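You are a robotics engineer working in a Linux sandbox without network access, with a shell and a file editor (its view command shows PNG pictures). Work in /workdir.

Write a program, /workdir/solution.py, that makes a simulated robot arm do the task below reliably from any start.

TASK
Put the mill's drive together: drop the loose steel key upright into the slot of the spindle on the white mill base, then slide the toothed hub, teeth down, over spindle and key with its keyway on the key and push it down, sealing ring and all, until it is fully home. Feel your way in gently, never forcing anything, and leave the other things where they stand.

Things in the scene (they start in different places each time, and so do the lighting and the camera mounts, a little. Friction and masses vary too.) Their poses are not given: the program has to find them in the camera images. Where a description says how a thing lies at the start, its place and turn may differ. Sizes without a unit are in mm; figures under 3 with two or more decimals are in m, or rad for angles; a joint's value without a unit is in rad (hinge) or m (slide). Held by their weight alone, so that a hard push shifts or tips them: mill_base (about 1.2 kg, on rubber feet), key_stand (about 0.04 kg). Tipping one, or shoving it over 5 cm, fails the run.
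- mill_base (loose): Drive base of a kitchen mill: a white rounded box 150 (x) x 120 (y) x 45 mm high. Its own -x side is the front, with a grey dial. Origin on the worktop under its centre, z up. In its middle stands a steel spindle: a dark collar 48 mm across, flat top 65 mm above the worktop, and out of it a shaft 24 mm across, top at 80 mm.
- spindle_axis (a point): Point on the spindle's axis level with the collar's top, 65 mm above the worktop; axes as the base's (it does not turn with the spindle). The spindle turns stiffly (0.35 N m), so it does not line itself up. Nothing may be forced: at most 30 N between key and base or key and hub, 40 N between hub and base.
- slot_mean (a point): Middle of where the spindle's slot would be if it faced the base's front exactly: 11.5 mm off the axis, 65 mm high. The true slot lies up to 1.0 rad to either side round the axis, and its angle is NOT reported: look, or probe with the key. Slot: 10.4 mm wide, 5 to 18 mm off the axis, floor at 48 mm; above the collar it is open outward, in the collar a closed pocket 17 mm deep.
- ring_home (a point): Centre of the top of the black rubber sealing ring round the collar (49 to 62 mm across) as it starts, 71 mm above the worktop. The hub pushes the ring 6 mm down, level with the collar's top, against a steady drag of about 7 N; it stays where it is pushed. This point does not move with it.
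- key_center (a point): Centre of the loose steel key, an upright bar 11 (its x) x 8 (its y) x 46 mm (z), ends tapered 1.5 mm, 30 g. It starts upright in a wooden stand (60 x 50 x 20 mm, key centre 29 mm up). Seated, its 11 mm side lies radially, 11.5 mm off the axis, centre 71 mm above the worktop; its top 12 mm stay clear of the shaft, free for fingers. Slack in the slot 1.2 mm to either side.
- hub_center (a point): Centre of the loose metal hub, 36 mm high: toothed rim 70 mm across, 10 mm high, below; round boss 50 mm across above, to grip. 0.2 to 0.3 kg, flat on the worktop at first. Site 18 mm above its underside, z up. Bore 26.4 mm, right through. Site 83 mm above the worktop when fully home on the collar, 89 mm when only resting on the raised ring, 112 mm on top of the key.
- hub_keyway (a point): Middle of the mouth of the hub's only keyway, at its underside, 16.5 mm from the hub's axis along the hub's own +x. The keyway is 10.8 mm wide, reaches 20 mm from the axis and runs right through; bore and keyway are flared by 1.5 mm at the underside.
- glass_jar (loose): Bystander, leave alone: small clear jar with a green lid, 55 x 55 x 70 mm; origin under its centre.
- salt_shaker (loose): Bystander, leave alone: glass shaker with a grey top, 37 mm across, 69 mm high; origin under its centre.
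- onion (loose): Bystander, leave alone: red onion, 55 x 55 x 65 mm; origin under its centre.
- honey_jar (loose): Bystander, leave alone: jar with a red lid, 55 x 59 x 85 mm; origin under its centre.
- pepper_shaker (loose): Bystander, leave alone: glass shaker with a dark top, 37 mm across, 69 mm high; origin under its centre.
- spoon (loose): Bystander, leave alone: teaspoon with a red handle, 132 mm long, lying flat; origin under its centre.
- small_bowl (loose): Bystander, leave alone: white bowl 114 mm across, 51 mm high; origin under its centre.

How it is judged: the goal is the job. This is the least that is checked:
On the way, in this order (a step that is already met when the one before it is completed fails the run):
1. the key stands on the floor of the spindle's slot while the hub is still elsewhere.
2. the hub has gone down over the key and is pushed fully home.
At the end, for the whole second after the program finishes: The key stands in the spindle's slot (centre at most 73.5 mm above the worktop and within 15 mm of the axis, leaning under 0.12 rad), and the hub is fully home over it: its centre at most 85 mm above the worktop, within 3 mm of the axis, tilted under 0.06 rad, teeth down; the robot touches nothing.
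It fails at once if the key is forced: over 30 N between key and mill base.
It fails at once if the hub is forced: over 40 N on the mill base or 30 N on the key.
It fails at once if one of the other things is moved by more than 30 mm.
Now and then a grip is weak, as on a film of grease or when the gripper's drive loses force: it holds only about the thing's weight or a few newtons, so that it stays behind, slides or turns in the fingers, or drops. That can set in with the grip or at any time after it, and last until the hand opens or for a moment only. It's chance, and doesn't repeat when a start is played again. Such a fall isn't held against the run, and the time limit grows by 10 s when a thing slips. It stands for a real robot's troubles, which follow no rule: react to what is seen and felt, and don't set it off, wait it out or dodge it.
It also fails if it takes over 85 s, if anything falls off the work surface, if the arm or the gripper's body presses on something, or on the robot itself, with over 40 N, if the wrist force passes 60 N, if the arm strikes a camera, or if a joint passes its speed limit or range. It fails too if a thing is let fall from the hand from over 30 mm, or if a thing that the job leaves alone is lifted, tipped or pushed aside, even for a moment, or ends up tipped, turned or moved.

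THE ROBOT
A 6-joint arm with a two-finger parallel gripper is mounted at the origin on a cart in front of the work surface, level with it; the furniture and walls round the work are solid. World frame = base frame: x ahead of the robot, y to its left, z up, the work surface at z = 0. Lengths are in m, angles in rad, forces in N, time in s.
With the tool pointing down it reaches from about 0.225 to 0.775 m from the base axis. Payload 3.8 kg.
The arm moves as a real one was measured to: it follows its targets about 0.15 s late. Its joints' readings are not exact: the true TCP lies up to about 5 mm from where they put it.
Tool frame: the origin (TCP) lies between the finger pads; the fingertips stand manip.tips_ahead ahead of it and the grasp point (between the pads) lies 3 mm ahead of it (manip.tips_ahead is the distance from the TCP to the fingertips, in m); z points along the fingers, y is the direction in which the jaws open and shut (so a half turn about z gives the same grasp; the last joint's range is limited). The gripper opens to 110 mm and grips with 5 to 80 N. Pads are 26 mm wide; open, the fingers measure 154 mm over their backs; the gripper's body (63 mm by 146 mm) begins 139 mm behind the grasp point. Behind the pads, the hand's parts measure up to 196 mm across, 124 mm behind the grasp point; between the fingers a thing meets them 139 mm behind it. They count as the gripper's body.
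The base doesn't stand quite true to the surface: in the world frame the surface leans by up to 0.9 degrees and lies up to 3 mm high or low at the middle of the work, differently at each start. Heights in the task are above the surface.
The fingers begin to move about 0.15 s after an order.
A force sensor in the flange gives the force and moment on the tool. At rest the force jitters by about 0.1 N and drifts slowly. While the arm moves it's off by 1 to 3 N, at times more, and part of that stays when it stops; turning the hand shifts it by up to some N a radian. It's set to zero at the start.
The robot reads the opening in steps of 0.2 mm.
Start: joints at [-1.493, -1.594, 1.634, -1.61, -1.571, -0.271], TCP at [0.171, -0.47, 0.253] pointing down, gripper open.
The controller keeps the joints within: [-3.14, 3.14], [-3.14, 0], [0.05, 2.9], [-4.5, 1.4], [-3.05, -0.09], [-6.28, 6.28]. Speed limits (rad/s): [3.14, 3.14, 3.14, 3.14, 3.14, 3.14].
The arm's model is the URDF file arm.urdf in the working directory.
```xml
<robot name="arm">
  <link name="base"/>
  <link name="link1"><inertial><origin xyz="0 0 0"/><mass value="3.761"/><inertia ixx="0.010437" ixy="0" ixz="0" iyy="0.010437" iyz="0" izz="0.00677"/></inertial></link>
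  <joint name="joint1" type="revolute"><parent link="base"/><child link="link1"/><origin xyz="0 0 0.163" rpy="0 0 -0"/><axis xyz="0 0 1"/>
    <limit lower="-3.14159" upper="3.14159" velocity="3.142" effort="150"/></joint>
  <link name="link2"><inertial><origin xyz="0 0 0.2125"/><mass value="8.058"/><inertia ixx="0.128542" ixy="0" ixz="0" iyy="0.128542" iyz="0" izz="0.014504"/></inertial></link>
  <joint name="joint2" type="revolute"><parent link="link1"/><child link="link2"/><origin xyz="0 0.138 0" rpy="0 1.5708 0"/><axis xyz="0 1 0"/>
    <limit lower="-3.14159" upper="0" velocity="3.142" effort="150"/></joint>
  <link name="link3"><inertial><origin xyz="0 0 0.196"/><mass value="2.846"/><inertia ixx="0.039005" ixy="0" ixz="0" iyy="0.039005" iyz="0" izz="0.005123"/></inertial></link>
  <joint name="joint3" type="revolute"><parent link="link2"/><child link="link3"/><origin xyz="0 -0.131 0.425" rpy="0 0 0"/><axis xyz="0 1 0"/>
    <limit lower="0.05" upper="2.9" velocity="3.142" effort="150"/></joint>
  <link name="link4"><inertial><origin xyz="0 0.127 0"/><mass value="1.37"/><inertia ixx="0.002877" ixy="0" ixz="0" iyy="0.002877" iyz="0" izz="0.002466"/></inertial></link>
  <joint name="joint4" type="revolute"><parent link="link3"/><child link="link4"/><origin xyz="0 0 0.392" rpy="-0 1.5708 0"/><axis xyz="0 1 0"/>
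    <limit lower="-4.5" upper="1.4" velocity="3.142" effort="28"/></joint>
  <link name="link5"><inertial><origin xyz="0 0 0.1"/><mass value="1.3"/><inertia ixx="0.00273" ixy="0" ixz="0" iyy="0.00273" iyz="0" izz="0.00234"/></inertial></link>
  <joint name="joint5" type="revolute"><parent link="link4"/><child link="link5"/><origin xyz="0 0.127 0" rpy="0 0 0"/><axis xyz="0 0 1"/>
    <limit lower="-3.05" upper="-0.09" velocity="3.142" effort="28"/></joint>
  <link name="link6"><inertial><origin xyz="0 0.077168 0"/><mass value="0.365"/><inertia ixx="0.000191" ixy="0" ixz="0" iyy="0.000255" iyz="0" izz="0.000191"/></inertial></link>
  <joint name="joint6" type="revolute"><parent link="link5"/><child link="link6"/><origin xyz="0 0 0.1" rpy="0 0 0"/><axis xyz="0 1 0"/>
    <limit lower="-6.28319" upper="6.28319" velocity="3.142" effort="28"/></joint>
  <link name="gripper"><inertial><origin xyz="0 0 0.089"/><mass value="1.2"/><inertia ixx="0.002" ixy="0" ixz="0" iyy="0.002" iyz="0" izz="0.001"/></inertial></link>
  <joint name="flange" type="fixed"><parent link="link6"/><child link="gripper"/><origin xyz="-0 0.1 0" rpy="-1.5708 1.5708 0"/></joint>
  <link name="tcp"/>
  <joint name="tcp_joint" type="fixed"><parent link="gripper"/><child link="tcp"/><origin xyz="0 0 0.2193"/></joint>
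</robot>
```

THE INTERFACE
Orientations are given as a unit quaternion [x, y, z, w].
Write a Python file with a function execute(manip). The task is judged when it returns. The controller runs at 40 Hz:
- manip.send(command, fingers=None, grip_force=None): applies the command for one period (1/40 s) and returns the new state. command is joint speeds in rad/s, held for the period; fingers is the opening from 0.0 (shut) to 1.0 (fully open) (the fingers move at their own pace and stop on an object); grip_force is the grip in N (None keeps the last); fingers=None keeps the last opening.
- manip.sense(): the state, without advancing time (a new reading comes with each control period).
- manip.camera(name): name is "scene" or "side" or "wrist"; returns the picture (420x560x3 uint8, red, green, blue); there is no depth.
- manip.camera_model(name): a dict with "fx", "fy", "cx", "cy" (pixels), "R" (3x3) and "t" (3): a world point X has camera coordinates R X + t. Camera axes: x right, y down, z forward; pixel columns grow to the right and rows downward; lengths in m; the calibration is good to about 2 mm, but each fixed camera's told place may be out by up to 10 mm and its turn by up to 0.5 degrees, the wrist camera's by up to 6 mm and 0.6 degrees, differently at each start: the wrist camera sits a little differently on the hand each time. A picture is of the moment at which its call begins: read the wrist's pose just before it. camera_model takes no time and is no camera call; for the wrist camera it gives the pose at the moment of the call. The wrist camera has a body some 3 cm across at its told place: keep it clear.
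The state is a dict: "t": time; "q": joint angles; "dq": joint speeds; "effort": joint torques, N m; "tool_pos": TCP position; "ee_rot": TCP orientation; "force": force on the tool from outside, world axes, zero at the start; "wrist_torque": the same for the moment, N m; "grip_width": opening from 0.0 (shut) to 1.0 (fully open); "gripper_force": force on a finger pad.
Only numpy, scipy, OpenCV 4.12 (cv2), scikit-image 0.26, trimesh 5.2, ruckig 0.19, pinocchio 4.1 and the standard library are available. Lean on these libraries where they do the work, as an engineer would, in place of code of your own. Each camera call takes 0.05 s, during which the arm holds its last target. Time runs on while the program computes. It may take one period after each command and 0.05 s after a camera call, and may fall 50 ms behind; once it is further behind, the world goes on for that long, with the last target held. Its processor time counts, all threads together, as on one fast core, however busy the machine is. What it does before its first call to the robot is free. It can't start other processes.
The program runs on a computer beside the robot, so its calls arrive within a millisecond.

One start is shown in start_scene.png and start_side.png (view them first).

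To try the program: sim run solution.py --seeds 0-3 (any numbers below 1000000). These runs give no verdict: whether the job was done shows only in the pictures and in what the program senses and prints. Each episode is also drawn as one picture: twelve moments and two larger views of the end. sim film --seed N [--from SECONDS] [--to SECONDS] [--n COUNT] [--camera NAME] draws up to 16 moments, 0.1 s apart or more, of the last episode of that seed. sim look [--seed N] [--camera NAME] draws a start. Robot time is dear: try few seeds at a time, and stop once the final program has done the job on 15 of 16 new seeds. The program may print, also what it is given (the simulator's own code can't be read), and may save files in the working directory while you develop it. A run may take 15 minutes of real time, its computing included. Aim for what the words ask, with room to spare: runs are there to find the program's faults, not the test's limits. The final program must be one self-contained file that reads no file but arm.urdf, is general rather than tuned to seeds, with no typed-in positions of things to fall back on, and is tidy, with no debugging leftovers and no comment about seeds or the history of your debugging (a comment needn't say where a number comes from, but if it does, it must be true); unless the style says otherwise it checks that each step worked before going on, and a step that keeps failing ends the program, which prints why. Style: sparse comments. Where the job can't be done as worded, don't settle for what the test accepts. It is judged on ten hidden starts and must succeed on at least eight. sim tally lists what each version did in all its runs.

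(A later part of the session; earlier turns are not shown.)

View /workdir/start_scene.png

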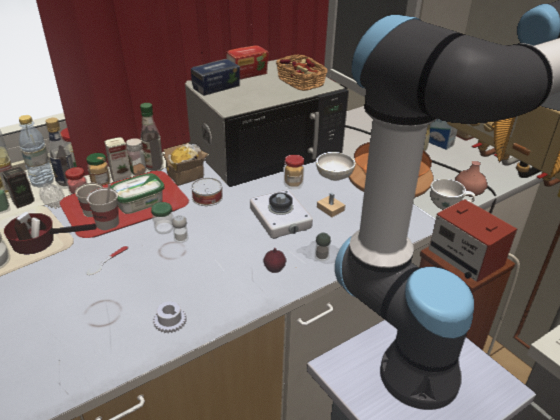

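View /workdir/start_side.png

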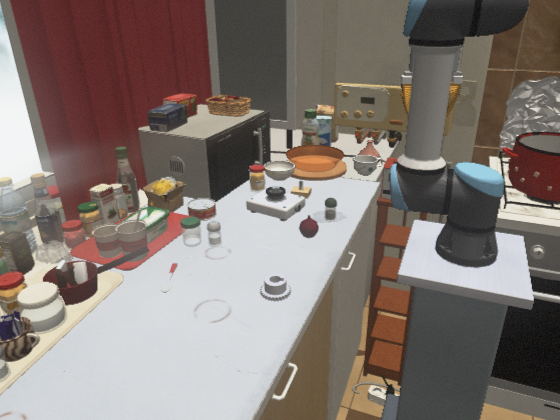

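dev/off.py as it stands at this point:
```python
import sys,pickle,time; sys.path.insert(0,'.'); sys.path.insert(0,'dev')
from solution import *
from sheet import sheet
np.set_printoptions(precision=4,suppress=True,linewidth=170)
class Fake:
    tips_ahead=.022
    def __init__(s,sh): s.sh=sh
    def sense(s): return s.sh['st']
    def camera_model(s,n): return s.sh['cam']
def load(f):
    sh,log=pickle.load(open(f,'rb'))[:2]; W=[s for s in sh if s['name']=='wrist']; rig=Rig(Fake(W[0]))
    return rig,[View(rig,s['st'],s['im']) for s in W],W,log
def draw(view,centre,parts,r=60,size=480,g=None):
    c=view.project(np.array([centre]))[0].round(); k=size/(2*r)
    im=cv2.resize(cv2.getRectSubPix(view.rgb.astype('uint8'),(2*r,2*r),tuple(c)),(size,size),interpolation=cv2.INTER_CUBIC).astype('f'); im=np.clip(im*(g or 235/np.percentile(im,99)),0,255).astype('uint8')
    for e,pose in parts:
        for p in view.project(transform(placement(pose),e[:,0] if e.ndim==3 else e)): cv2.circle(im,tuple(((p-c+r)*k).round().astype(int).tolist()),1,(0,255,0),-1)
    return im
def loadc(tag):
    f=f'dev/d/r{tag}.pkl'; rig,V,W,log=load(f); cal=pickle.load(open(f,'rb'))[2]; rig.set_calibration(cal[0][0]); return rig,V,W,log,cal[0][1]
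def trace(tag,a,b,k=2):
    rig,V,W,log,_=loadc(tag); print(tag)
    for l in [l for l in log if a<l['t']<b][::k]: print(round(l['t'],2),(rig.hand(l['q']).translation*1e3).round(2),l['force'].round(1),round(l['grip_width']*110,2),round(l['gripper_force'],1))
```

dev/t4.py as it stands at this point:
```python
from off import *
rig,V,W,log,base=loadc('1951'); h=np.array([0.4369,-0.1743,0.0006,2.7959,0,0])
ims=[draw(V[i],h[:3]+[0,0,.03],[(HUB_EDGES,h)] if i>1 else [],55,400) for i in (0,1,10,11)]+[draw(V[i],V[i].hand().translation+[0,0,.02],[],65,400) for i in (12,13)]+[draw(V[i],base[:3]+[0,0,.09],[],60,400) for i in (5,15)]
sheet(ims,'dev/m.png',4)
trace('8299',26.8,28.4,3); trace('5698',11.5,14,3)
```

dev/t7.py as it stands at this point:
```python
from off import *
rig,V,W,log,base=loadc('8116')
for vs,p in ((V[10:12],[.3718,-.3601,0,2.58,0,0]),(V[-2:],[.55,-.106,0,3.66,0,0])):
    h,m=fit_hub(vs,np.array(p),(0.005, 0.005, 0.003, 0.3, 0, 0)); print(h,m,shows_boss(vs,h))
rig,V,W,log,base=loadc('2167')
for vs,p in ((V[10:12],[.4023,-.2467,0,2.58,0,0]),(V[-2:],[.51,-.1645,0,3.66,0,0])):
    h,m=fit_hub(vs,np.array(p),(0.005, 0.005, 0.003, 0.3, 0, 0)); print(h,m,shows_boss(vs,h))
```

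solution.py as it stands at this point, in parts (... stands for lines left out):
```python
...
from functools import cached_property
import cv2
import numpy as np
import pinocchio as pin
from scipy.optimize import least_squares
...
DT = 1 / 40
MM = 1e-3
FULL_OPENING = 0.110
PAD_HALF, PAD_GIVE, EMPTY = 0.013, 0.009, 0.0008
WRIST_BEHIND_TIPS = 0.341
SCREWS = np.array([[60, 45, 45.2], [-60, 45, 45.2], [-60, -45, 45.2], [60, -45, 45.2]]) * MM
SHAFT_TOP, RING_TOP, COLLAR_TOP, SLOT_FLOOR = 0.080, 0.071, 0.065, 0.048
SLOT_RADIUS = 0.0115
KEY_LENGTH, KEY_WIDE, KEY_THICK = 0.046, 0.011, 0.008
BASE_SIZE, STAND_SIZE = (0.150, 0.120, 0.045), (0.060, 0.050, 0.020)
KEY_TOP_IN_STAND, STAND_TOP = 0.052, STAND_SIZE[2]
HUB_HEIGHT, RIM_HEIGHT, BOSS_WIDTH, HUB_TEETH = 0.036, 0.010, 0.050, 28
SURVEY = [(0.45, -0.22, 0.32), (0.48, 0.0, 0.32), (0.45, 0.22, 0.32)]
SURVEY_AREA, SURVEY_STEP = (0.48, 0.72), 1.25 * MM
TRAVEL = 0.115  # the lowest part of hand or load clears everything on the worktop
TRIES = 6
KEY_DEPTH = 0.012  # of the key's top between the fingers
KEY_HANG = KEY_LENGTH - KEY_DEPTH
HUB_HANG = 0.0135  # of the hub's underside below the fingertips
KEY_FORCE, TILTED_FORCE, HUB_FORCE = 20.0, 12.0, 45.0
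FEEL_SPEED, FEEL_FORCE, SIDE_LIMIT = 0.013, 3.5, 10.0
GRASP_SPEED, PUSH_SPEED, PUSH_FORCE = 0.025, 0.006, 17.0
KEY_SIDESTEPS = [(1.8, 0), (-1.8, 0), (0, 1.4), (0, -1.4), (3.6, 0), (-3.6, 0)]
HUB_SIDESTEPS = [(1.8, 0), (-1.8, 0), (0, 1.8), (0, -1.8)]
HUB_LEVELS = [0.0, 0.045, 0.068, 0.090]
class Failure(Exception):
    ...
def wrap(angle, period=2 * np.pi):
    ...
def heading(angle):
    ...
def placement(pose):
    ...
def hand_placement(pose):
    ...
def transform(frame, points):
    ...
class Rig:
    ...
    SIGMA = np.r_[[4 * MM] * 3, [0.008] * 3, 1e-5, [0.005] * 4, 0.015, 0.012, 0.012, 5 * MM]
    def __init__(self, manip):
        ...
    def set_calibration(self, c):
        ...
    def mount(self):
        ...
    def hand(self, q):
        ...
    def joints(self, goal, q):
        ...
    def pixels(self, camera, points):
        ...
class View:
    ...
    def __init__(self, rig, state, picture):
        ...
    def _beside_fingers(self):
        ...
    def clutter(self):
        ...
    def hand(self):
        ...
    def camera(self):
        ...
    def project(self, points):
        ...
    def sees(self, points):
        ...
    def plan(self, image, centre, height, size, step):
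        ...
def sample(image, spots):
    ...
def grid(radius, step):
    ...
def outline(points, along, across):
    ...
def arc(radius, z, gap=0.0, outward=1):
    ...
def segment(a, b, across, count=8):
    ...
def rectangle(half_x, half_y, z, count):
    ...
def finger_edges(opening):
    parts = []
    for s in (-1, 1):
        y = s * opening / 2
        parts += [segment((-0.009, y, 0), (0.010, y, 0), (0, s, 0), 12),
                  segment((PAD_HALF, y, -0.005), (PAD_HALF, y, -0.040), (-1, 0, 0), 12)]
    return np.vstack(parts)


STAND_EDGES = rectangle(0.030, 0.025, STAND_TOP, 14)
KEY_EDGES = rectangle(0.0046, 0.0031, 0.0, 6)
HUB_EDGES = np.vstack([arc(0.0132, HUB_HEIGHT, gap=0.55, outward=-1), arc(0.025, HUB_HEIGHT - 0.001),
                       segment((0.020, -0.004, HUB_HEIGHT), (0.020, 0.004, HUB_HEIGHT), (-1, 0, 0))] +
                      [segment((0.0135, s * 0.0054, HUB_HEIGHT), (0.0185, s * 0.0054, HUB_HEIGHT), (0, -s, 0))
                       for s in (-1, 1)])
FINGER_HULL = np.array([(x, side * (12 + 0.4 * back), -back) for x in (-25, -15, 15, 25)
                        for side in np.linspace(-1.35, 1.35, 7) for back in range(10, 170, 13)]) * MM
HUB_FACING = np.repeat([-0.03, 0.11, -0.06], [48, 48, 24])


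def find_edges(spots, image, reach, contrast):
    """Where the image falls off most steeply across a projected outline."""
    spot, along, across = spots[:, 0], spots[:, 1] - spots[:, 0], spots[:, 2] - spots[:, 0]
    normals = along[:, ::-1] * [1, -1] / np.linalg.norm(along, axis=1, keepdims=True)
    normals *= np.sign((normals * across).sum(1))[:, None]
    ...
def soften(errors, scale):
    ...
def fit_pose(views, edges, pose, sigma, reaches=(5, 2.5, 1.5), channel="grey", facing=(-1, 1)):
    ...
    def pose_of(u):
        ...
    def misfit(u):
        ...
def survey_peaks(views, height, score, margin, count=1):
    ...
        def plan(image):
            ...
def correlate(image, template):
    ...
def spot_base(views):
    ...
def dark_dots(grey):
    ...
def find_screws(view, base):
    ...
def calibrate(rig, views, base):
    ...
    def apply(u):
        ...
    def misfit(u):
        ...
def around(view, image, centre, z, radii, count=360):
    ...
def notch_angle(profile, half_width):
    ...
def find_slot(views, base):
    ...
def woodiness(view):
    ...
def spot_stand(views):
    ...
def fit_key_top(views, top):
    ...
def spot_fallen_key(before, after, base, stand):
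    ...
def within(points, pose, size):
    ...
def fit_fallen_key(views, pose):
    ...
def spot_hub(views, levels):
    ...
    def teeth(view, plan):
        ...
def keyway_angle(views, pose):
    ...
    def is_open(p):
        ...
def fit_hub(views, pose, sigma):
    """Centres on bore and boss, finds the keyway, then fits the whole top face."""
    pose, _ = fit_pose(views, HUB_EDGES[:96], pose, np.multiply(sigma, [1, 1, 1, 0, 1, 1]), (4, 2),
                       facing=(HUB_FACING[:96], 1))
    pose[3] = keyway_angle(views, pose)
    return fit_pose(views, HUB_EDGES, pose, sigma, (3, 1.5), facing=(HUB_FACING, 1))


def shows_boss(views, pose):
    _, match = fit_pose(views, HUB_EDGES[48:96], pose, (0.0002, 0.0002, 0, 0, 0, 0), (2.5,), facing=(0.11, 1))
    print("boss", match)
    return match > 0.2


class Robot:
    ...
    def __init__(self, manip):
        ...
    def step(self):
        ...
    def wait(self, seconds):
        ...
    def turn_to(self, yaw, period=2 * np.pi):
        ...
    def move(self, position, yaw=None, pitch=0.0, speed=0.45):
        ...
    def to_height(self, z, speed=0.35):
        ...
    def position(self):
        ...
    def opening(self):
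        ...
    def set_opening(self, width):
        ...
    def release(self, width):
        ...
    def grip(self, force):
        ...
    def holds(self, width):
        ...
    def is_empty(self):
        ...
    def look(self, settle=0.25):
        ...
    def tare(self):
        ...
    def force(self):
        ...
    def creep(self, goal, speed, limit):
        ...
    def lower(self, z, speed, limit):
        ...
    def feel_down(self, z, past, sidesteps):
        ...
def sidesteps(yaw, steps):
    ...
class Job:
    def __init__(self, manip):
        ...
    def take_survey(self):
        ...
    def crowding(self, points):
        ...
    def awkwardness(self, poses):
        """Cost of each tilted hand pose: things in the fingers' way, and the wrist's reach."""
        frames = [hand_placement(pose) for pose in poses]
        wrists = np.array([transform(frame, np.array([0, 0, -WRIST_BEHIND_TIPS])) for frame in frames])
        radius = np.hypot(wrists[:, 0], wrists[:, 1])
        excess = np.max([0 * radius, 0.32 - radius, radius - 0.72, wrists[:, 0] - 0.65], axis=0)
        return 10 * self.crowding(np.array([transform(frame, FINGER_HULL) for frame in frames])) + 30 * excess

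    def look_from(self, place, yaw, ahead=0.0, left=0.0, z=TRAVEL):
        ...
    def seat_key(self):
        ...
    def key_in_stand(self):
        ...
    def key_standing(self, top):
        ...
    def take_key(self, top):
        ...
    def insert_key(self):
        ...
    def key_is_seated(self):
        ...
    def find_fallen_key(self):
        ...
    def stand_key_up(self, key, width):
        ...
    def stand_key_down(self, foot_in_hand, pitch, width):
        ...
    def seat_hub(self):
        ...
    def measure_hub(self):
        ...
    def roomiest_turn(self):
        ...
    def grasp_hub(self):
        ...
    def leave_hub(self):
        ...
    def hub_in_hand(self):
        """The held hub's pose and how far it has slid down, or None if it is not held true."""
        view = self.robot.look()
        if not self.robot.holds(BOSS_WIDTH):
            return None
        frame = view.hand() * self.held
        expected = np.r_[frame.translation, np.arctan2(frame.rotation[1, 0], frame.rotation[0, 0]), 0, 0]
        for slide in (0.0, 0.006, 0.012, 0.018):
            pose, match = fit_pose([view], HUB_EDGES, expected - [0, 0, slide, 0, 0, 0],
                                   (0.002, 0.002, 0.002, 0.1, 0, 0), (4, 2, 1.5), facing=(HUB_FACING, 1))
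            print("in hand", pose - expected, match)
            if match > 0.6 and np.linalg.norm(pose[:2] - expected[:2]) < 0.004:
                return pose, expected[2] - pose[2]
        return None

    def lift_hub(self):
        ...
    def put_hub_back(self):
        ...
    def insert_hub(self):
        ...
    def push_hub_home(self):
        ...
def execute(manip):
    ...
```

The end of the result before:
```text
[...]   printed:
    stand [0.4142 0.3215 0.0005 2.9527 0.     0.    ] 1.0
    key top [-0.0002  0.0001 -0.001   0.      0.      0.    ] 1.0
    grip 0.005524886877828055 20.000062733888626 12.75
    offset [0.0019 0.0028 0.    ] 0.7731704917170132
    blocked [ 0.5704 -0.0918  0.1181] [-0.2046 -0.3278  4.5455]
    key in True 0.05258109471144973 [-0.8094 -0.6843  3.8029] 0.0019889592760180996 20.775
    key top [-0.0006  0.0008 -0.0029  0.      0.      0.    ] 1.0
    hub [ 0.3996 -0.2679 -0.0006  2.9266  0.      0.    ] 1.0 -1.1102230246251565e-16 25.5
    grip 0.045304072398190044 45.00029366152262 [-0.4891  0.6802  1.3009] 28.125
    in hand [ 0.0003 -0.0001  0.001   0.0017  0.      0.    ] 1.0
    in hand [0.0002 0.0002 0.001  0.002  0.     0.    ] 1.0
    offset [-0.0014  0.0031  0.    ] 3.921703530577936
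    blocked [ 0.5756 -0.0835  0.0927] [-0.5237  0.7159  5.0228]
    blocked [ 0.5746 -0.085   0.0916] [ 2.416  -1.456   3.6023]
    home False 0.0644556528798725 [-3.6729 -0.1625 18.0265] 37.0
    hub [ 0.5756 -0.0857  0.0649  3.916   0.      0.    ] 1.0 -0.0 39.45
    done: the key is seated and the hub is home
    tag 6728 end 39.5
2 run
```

```bash
cd /workdir; sim film --seed 23 --from 50 --to 54.6 --n 6 --camera wrist; cat > dev/t4.py <<'E'
from off import *
rig,V,W,log,base=loadc('1308'); ims=[w['im'] for w in W[10:13]]+[cv2.resize(draw(v,np.array([.503,-.06,.005]),[],50,420),(560,420)) for v in (V[11],V[13],V[14])]
rig,V,W,log,base=loadc('8037'); ims+=[w['im'] for w in W[10:13]]
sheet(ims,'dev/m.png',3)
E
python3 dev/t4.py
```

View /workdir/dev/m.png

```text
picture: /workdir/pics/part_0_23.png
```

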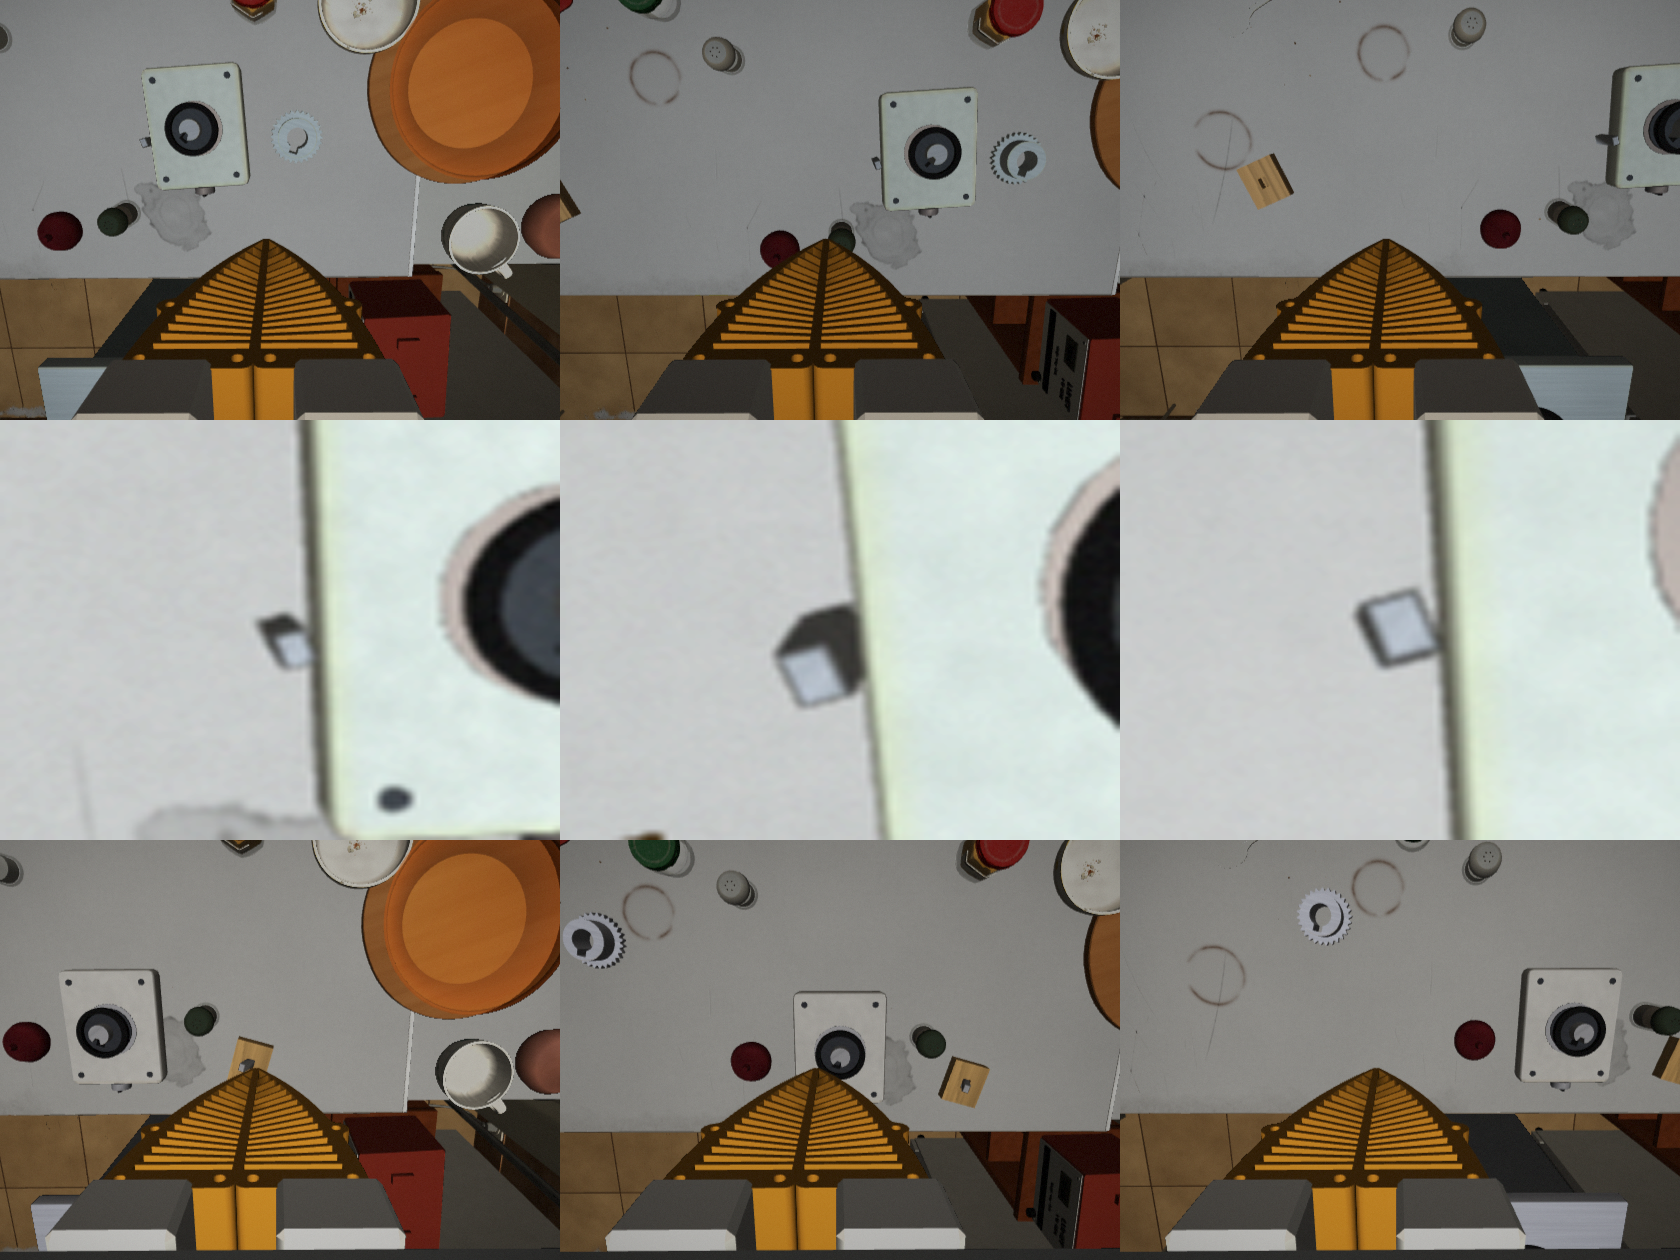

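View /workdir/pics/part_0_23.png

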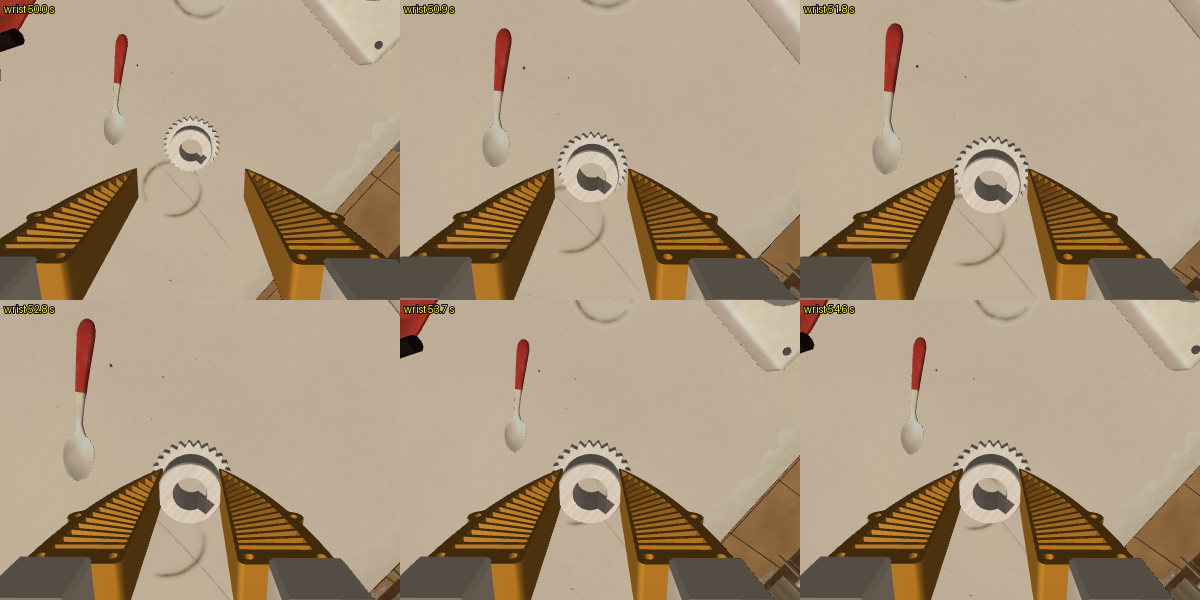

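```bash
cd /workdir; (cat solution.py; echo "TRIES=1"; cat dev/wrap.py) > dev/run.py; sim run dev/run.py --seeds 23 | cut -c1-200
```

```text
seed 23: ran (15.67 s, 0.15 s of it while the program computed)
  peaks (forces smoothed over 0.04 s; joint_speed as a share of its limit): {'wrist_N': 2.2, 'joint_speed': 0.7}
  printed:
    cal 0.02271156204074032 [-0.27 -0.64  1.19  1.01 -0.42 -0.4  -0.   -0.2   0.47  1.03  0.16  0.98  0.82  0.73 -0.61 -0.55  0.05  0.18 -0.29] [2, 4, 4, 4, 4, 4] [48, 48, 48]
    stand [np.float64(1.0)]
    hub 0.049 [0.516 0.385 0.   ] 0.9649122807017544
    spindle [0.4759 0.1266 0.     3.3368 0.     0.    ] [np.float64(3.345), np.float64(3.338), np.float64(3.327)]
    stand [ 0.5508 -0.1899 -0.0004  0.0839  0.      0.    ] 1.0
    key top [-0.      0.0003 -0.0009  0.      0.      0.    ] 0.9791666666666666
    grip 0.005524886877828055 20.000118417665362 11.9
    stand [ 0.5507 -0.1899 -0.0001  0.0845  0.      0.    ] 1.0
    key top [ 0.      0.0004 -0.0011  0.      0.      0.    ] 1.0
    stopped: the key could not be seated in the slot
    tag 5865 end 14.375
seed 23 drawn, picture: /workdir/pics/film_32_23.png
1 run
```

```bash
cd /workdir; (cat solution.py; cat <<'E'
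def _stop(job): job.put_hub_back(); raise Failure('dev stop')
Job.insert_hub=_stop
_pb=Job.put_hub_back
def _pb2(job): _pb(job); raise Failure('dev stop')
Job.put_hub_back=_pb2
E
cat dev/wrap.py) > dev/run.py; sim run dev/run.py --seeds 23 | cut -c1-200 | tail -9;  cat > dev/t4.py <<'E'
from off import *
rig,V,W,log,base=loadc('5865'); print(len(V))
h,m=fit_hub(V[-3:-1],np.array([0.5153,0.3837,0.0014,3.0741,0,0]),(0.005, 0.005, 0.003, 0.3, 0, 0)); print(h,m)
p=h+[0,0,.115-h[2],0,0,0]
f,m=fit_pose([V[-1]],HUB_EDGES,p,(0.002, 0.002, 0.002, 0.1, 0, 0), (4, 2, 1.5), facing=(HUB_FACING,1)); print(f-p,m)
sheet([draw(V[i],h[:3]+[0,0,.03],[(HUB_EDGES,h)],55,600) for i in (-3,-2)]+[draw(V[-1],p[:3]+[0,0,.03],[(HUB_EDGES,q)],70,600) for q in (p,f)],'dev/m.png',2)
E
python3 dev/t4.py
```

View /workdir/dev/m.png

```text
    key top [ 0.0002  0.0001 -0.0014  0.      0.      0.    ] 0.9791666666666666
    hub [0.5153 0.3838 0.0013 3.0745 0.     0.    ] 0.9081632653061225 -0.9 23.3
    boss 0.75
    grip 0.04663004524886878 44.99957779095894 [-0.7945 -0.6301  1.1132] 25.925
    in hand [-0.0018  0.0028 -0.0057  0.0235  0.      0.    ] 0.9074074074074074
    stopped: dev stop
    tag 5865 end 30.9
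seed 23 drawn, picture: /workdir/pics/film_33_23.png
1 run
13
[0.5153 0.3838 0.0013 3.0743 0.     0.    ] 0.9081632653061225
[-0.0019  0.0027 -0.0062  0.0227  0.      0.    ] 0.9056603773584906
```

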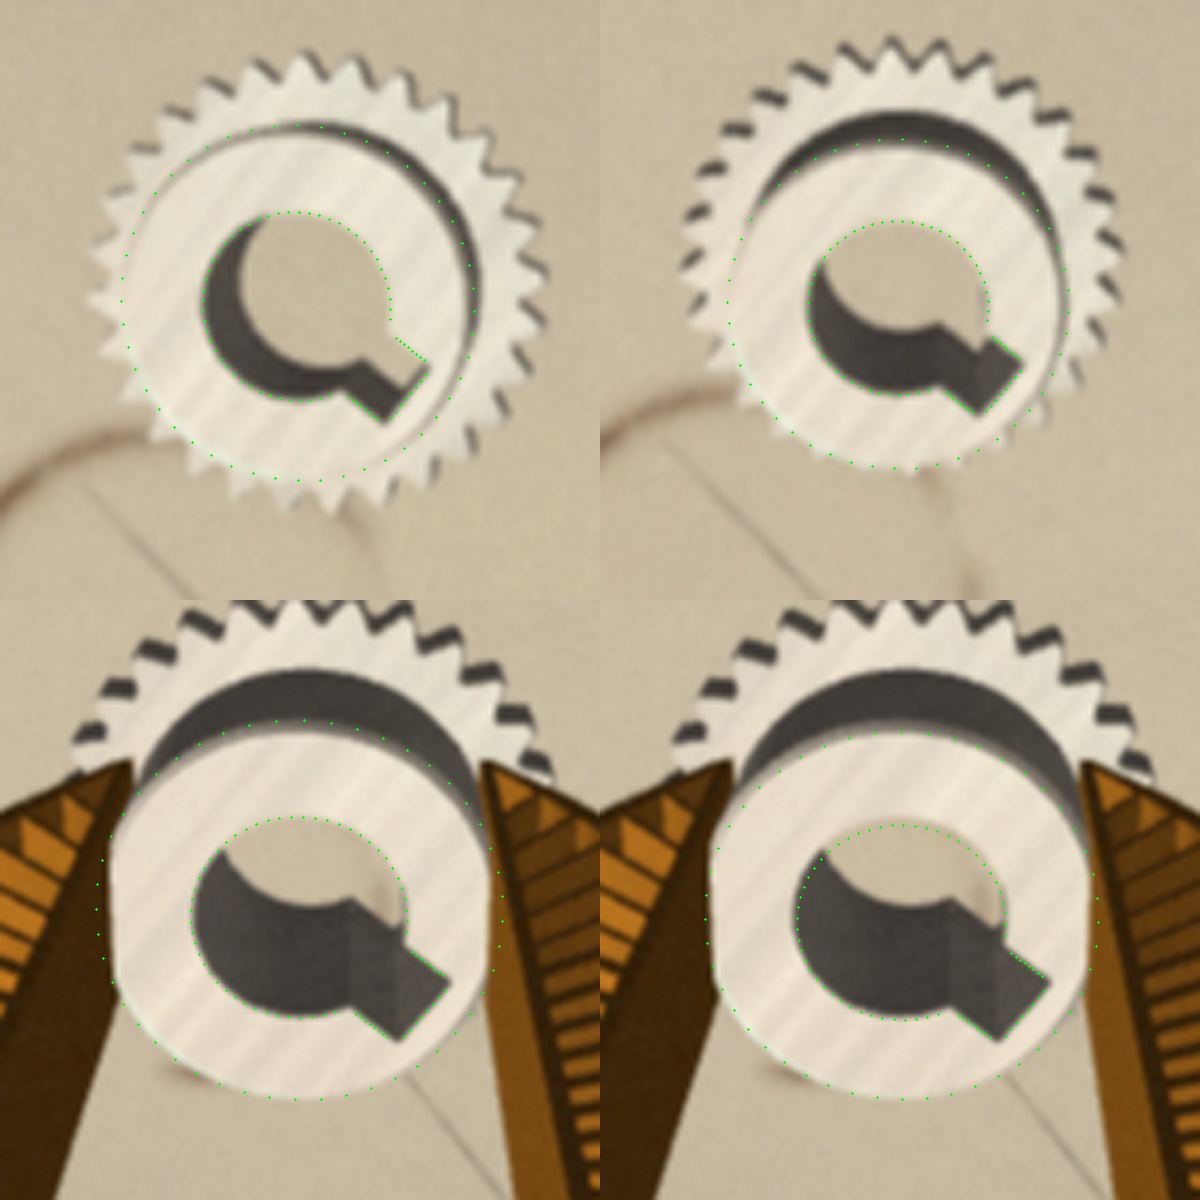

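```bash
cd /workdir; python3 - <<'E'
s=open('solution.py').read()
def rep(a,b,n=1):
    global s
    assert s.count(a)>=1,a
    s=s.replace(a,b)
a=s.index("HUB_EDGES = np.vstack"); b=s.index("FINGER_HULL")
s=s[:a]+'''HUB_EDGES = np.vstack([arc(0.0132, HUB_HEIGHT, gap=0.55, outward=-1), arc(0.025, RIM_HEIGHT, outward=-1),
                       segment((0.020, -0.004, HUB_HEIGHT), (0.020, 0.004, HUB_HEIGHT), (-1, 0, 0))] +
                      [segment((0.0135, s * 0.0054, HUB_HEIGHT), (0.0185, s * 0.0054, HUB_HEIGHT), (0, -s, 0))
                       for s in (-1, 1)])
HUB_FACING = np.repeat([[-0.03, -1, -0.06], [1, -0.18, 1]], [48, 48, 24], axis=1)
BOSS_FOOT, BORE_AND_BOSS = slice(48, 96), slice(0, 96)
'''+s[b:]
rep("HUB_FACING = np.repeat([-0.03, 0.11, -0.06], [48, 48, 24])\n","")
rep("HUB_EDGES[:96]","HUB_EDGES[BORE_AND_BOSS]")
rep("facing=(HUB_FACING[:96], 1)","facing=HUB_FACING[:, BORE_AND_BOSS]")
rep("facing=(HUB_FACING, 1)","facing=HUB_FACING")
rep("HUB_EDGES[48:96], pose, (0.0002, 0.0002, 0, 0, 0, 0), (2.5,), facing=(0.11, 1))","HUB_EDGES[BOSS_FOOT], pose, (0.0002, 0.0002, 0, 0, 0, 0), (2.5,),\n                        facing=HUB_FACING[:, BOSS_FOOT])")
open('solution.py','w').write(s)
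E
cat > dev/t9.py <<'E'
from off import *
import glob,io,contextlib
for f in sorted(glob.glob('dev/d/r????.pkl')):
    tag=f[-8:-4]; rig,V,W,log,base=loadc(tag)
    idx=[i for i,v in enumerate(V) if .044<v.opening<.048 and W[i]['st']['gripper_force']>20]
    if not idx or tag in('1963',): continue
    i=idx[0]
    with contextlib.redirect_stdout(io.StringIO()) as o: h0=spot_hub(V[:3],[0.])
    n=o.getvalue().count('\n'); last=o.getvalue().split()[-1]
    hp=V[i-1].hand().translation; h,m=fit_hub(V[i-2:i],np.r_[hp[:2],0,0,0,0],(0.005, 0.005, 0.003, 0.3, 0, 0))
    with contextlib.redirect_stdout(io.StringIO()) as o: shows_boss(V[i-2:i],h)
    out=f'{tag} sv{n} {float(last):.2f} dy{wrap(h0[3]-h[3]):+.2f} z{h[2]*1e3:+.1f} m{m:.2f} {o.getvalue().strip()[:9]} |'
    for j in idx[:2]:
        H=V[j].hand(); dyaw=np.arctan2(H.rotation[1,0],H.rotation[0,0])-np.arctan2(V[i].hand().rotation[1,0],V[i].hand().rotation[0,0])
        p=np.r_[H.translation-[0,0,HUB_HANG],h[3]+dyaw,0,0]
        for sz in (0,.002):
            g,m=fit_pose([V[j]],HUB_EDGES,p,(0.002, 0.002, sz, 0.1, 0, 0), (4, 2, 1.5), facing=HUB_FACING); out+=f' {((g-p)[:3]*1e3).round(1)} {m:.2f}'
        out+=' |'
    if idx[-1]<len(V)-2:
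        g,m=fit_hub(V[-2:],np.r_[base[:2],.065,0,0,0],(0.005, 0.005, 0.003, 0.3, 0, 0)); out+=f' end z{g[2]*1e3:.1f} {m:.2f}'
    print(out)
E
python3 dev/t9.py; python3 dev/t7.py
```

```text
0557 sv1 1.00 dy-0.00 z-0.6 m1.00 boss 0.0 | [0.1 0.  0. ] 1.00 [-0.1 -0.1 -0.5] 1.00 | [ 0.1 -0.   0. ] 1.00 [-0.1 -0.  -0.5] 1.00 | end z64.9 1.00
0776 sv1 1.00 dy+0.01 z-0.1 m1.00 boss 0.0 | [-0.1 -0.   0. ] 1.00 [-0.1 -0.  -0.1] 1.00 | [-0.  -0.1  0. ] 1.00 [-0.1 -0.1 -0.1] 1.00 | end z64.7 1.00
1804 sv2 1.00 dy+0.01 z+0.2 m0.98 boss 0.0 | [ 0. -0.  0.] 1.00 [-0.  -0.  -0.2] 1.00 | [ 0.1 -0.   0. ] 1.00 [ 0.  -0.  -0.1] 1.00 | end z65.3 1.00
1936 sv1 1.00 dy+0.01 z+0.4 m0.99 boss 0.0 | [-0.  0.  0.] 1.00 [-0.1 -0.  -0.2] 1.00 | [-0. -0.  0.] 1.00 [-0.1 -0.  -0.1] 1.00 | end z65.2 1.00
1951 sv1 1.00 dy-0.01 z+0.7 m0.91 boss 0.0 | [ 0.1 -0.   0. ] 0.90 [-0.2  0.2 -0.8] 0.92 | [ 0.1 -0.1  0. ] 0.94 [-0.   0.1 -0.5] 0.94 | end z65.6 0.97
2167 sv1 1.00 dy+0.00 z-1.1 m1.00 boss 0.0 | [-0.2  0.1  0. ] 1.00 [-0.   0.   0.5] 1.00 | end z65.6 0.20
3686 sv1 1.00 dy-0.00 z-0.6 m1.00 boss 0.0 | [-0.1  0.   0. ] 1.00 [-0.1  0.   0. ] 1.00 | [-0.1  0.   0. ] 1.00 [-0.   0.   0.1] 1.00 | end z65.1 1.00
4254 sv1 1.00 dy+0.00 z-1.6 m1.00 boss 0.0 | [-0.2 -0.1  0. ] 1.00 [-0.2 -0.1  0.1] 1.00 | [-0.2  0.1  0. ] 1.00 [-0.1  0.   0.2] 1.00 | end z65.4 1.00
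4398 sv1 1.00 dy+0.01 z-1.4 m1.00 boss 0.0 | [-0.2 -0.   0. ] 1.00 [ 0.1 -0.   0.7] 1.00 | [-0.1  0.1  0. ] 1.00 [ 0.1 -0.1  0.7] 1.00 | end z64.7 1.00
5191 sv1 1.00 dy+0.01 z-0.6 m0.99 boss 0.0 | [-0.2  0.   0. ] 1.00 [-0.1  0.   0.2] 1.00 | [-0.1  0.2  0. ] 1.00 [-0.   0.1  0.3] 1.00 | end z65.5 1.00
5698 sv2 1.00 dy-0.01 z-0.9 m0.99 boss 0.0 | [-0.1  0.2  0. ] 1.00 [-0.   0.1  0.1] 1.00 | [-0.   0.2  0. ] 1.00 [0.  0.1 0.1] 1.00 | end z64.9 0.98
5865 sv1 1.00 dy+0.00 z+1.3 m1.00 boss 0.0 | [-0.2  0.1  0. ] 1.00 [-0.3  0.3 -0.5] 1.00 |
6008 sv1 1.00 dy+0.00 z+0.6 m1.00 boss 0.0 | [-0.1 -0.1  0. ] 1.00 [-0.2 -0.1 -0.1] 1.00 | [-0.1 -0.2  0. ] 1.00 [-0.1 -0.2 -0. ] 1.00 | end z65.4 1.00
6680 sv1 1.00 dy+0.01 z+0.6 m0.99 boss 0.0 | [ 0. -0.  0.] 1.00 [-0.1 -0.1 -0.3] 1.00 | [-0.  -0.1  0. ] 1.00 [-0.1  0.  -0.2] 1.00 | end z65.7 1.00
6728 sv1 1.00 dy-0.00 z-0.6 m1.00 boss 0.0 | [-0.2  0.1  0. ] 1.00 [-0.1  0.1  0.3] 1.00 | [-0.2 -0.1  0. ] 1.00 [-0.1 -0.   0.2] 1.00 | end z64.8 1.00
7464 sv1 1.00 dy-0.01 z-1.3 m0.99 boss 0.0 | [-0.2  0.   0. ] 1.00 [-0.   0.   0.4] 1.00 | [-0.2  0.1  0. ] 1.00 [-0.   0.   0.3] 1.00 | end z64.7 1.00
7846 sv1 1.00 dy+0.00 z+0.5 m1.00 boss 0.0 | [0. 0. 0.] 1.00 [-0.   0.  -0.2] 1.00 | [0. 0. 0.] 1.00 [-0.   0.  -0.1] 1.00 | end z65.0 1.00
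8116 sv1 1.00 dy-0.00 z-0.6 m1.00 boss 0.0 | [-0.2  0.1  0. ] 1.00 [-0.3  0.1 -0.3] 1.00 | end z66.5 0.12
8299 sv1 1.00 dy-0.05 z+1.0 m1.00 boss 0.0 | [0. 0. 0.] 1.00 [-0.1 -0.1 -0.4] 1.00 | [ 0. -0.  0.] 1.00 [-0.1 -0.  -0.3] 1.00 | end z65.6 1.00
8497 sv1 1.00 dy+0.00 z+0.2 m0.99 boss 0.0 | [-0.3  0.2  0. ] 1.00 [-0.2  0.2  0. ] 1.00 | [-0.4 -0.1  0. ] 1.00 [-0.3 -0.1  0.1] 1.00 | end z65.5 1.00
9738 sv1 1.00 dy+0.01 z+1.2 m1.00 boss 0.0 | [-0.1 -0.1  0. ] 1.00 [-0.3 -0.1 -0.4] 1.00 | end z65.6 0.20
boss 0.0
[ 0.3718 -0.3601 -0.0006  2.58    0.      0.    ] 1.0 False
boss 0.0
[ 0.55   -0.1059 -0.0007  3.6576  0.      0.    ] 1.0 False
boss 0.0
[ 0.4022 -0.2466 -0.0011  2.8876  0.      0.    ] 1.0 False
boss 0.0
[ 0.5099 -0.1644 -0.0004  2.0798  0.      0.    ] 0.989247311827957 False
```

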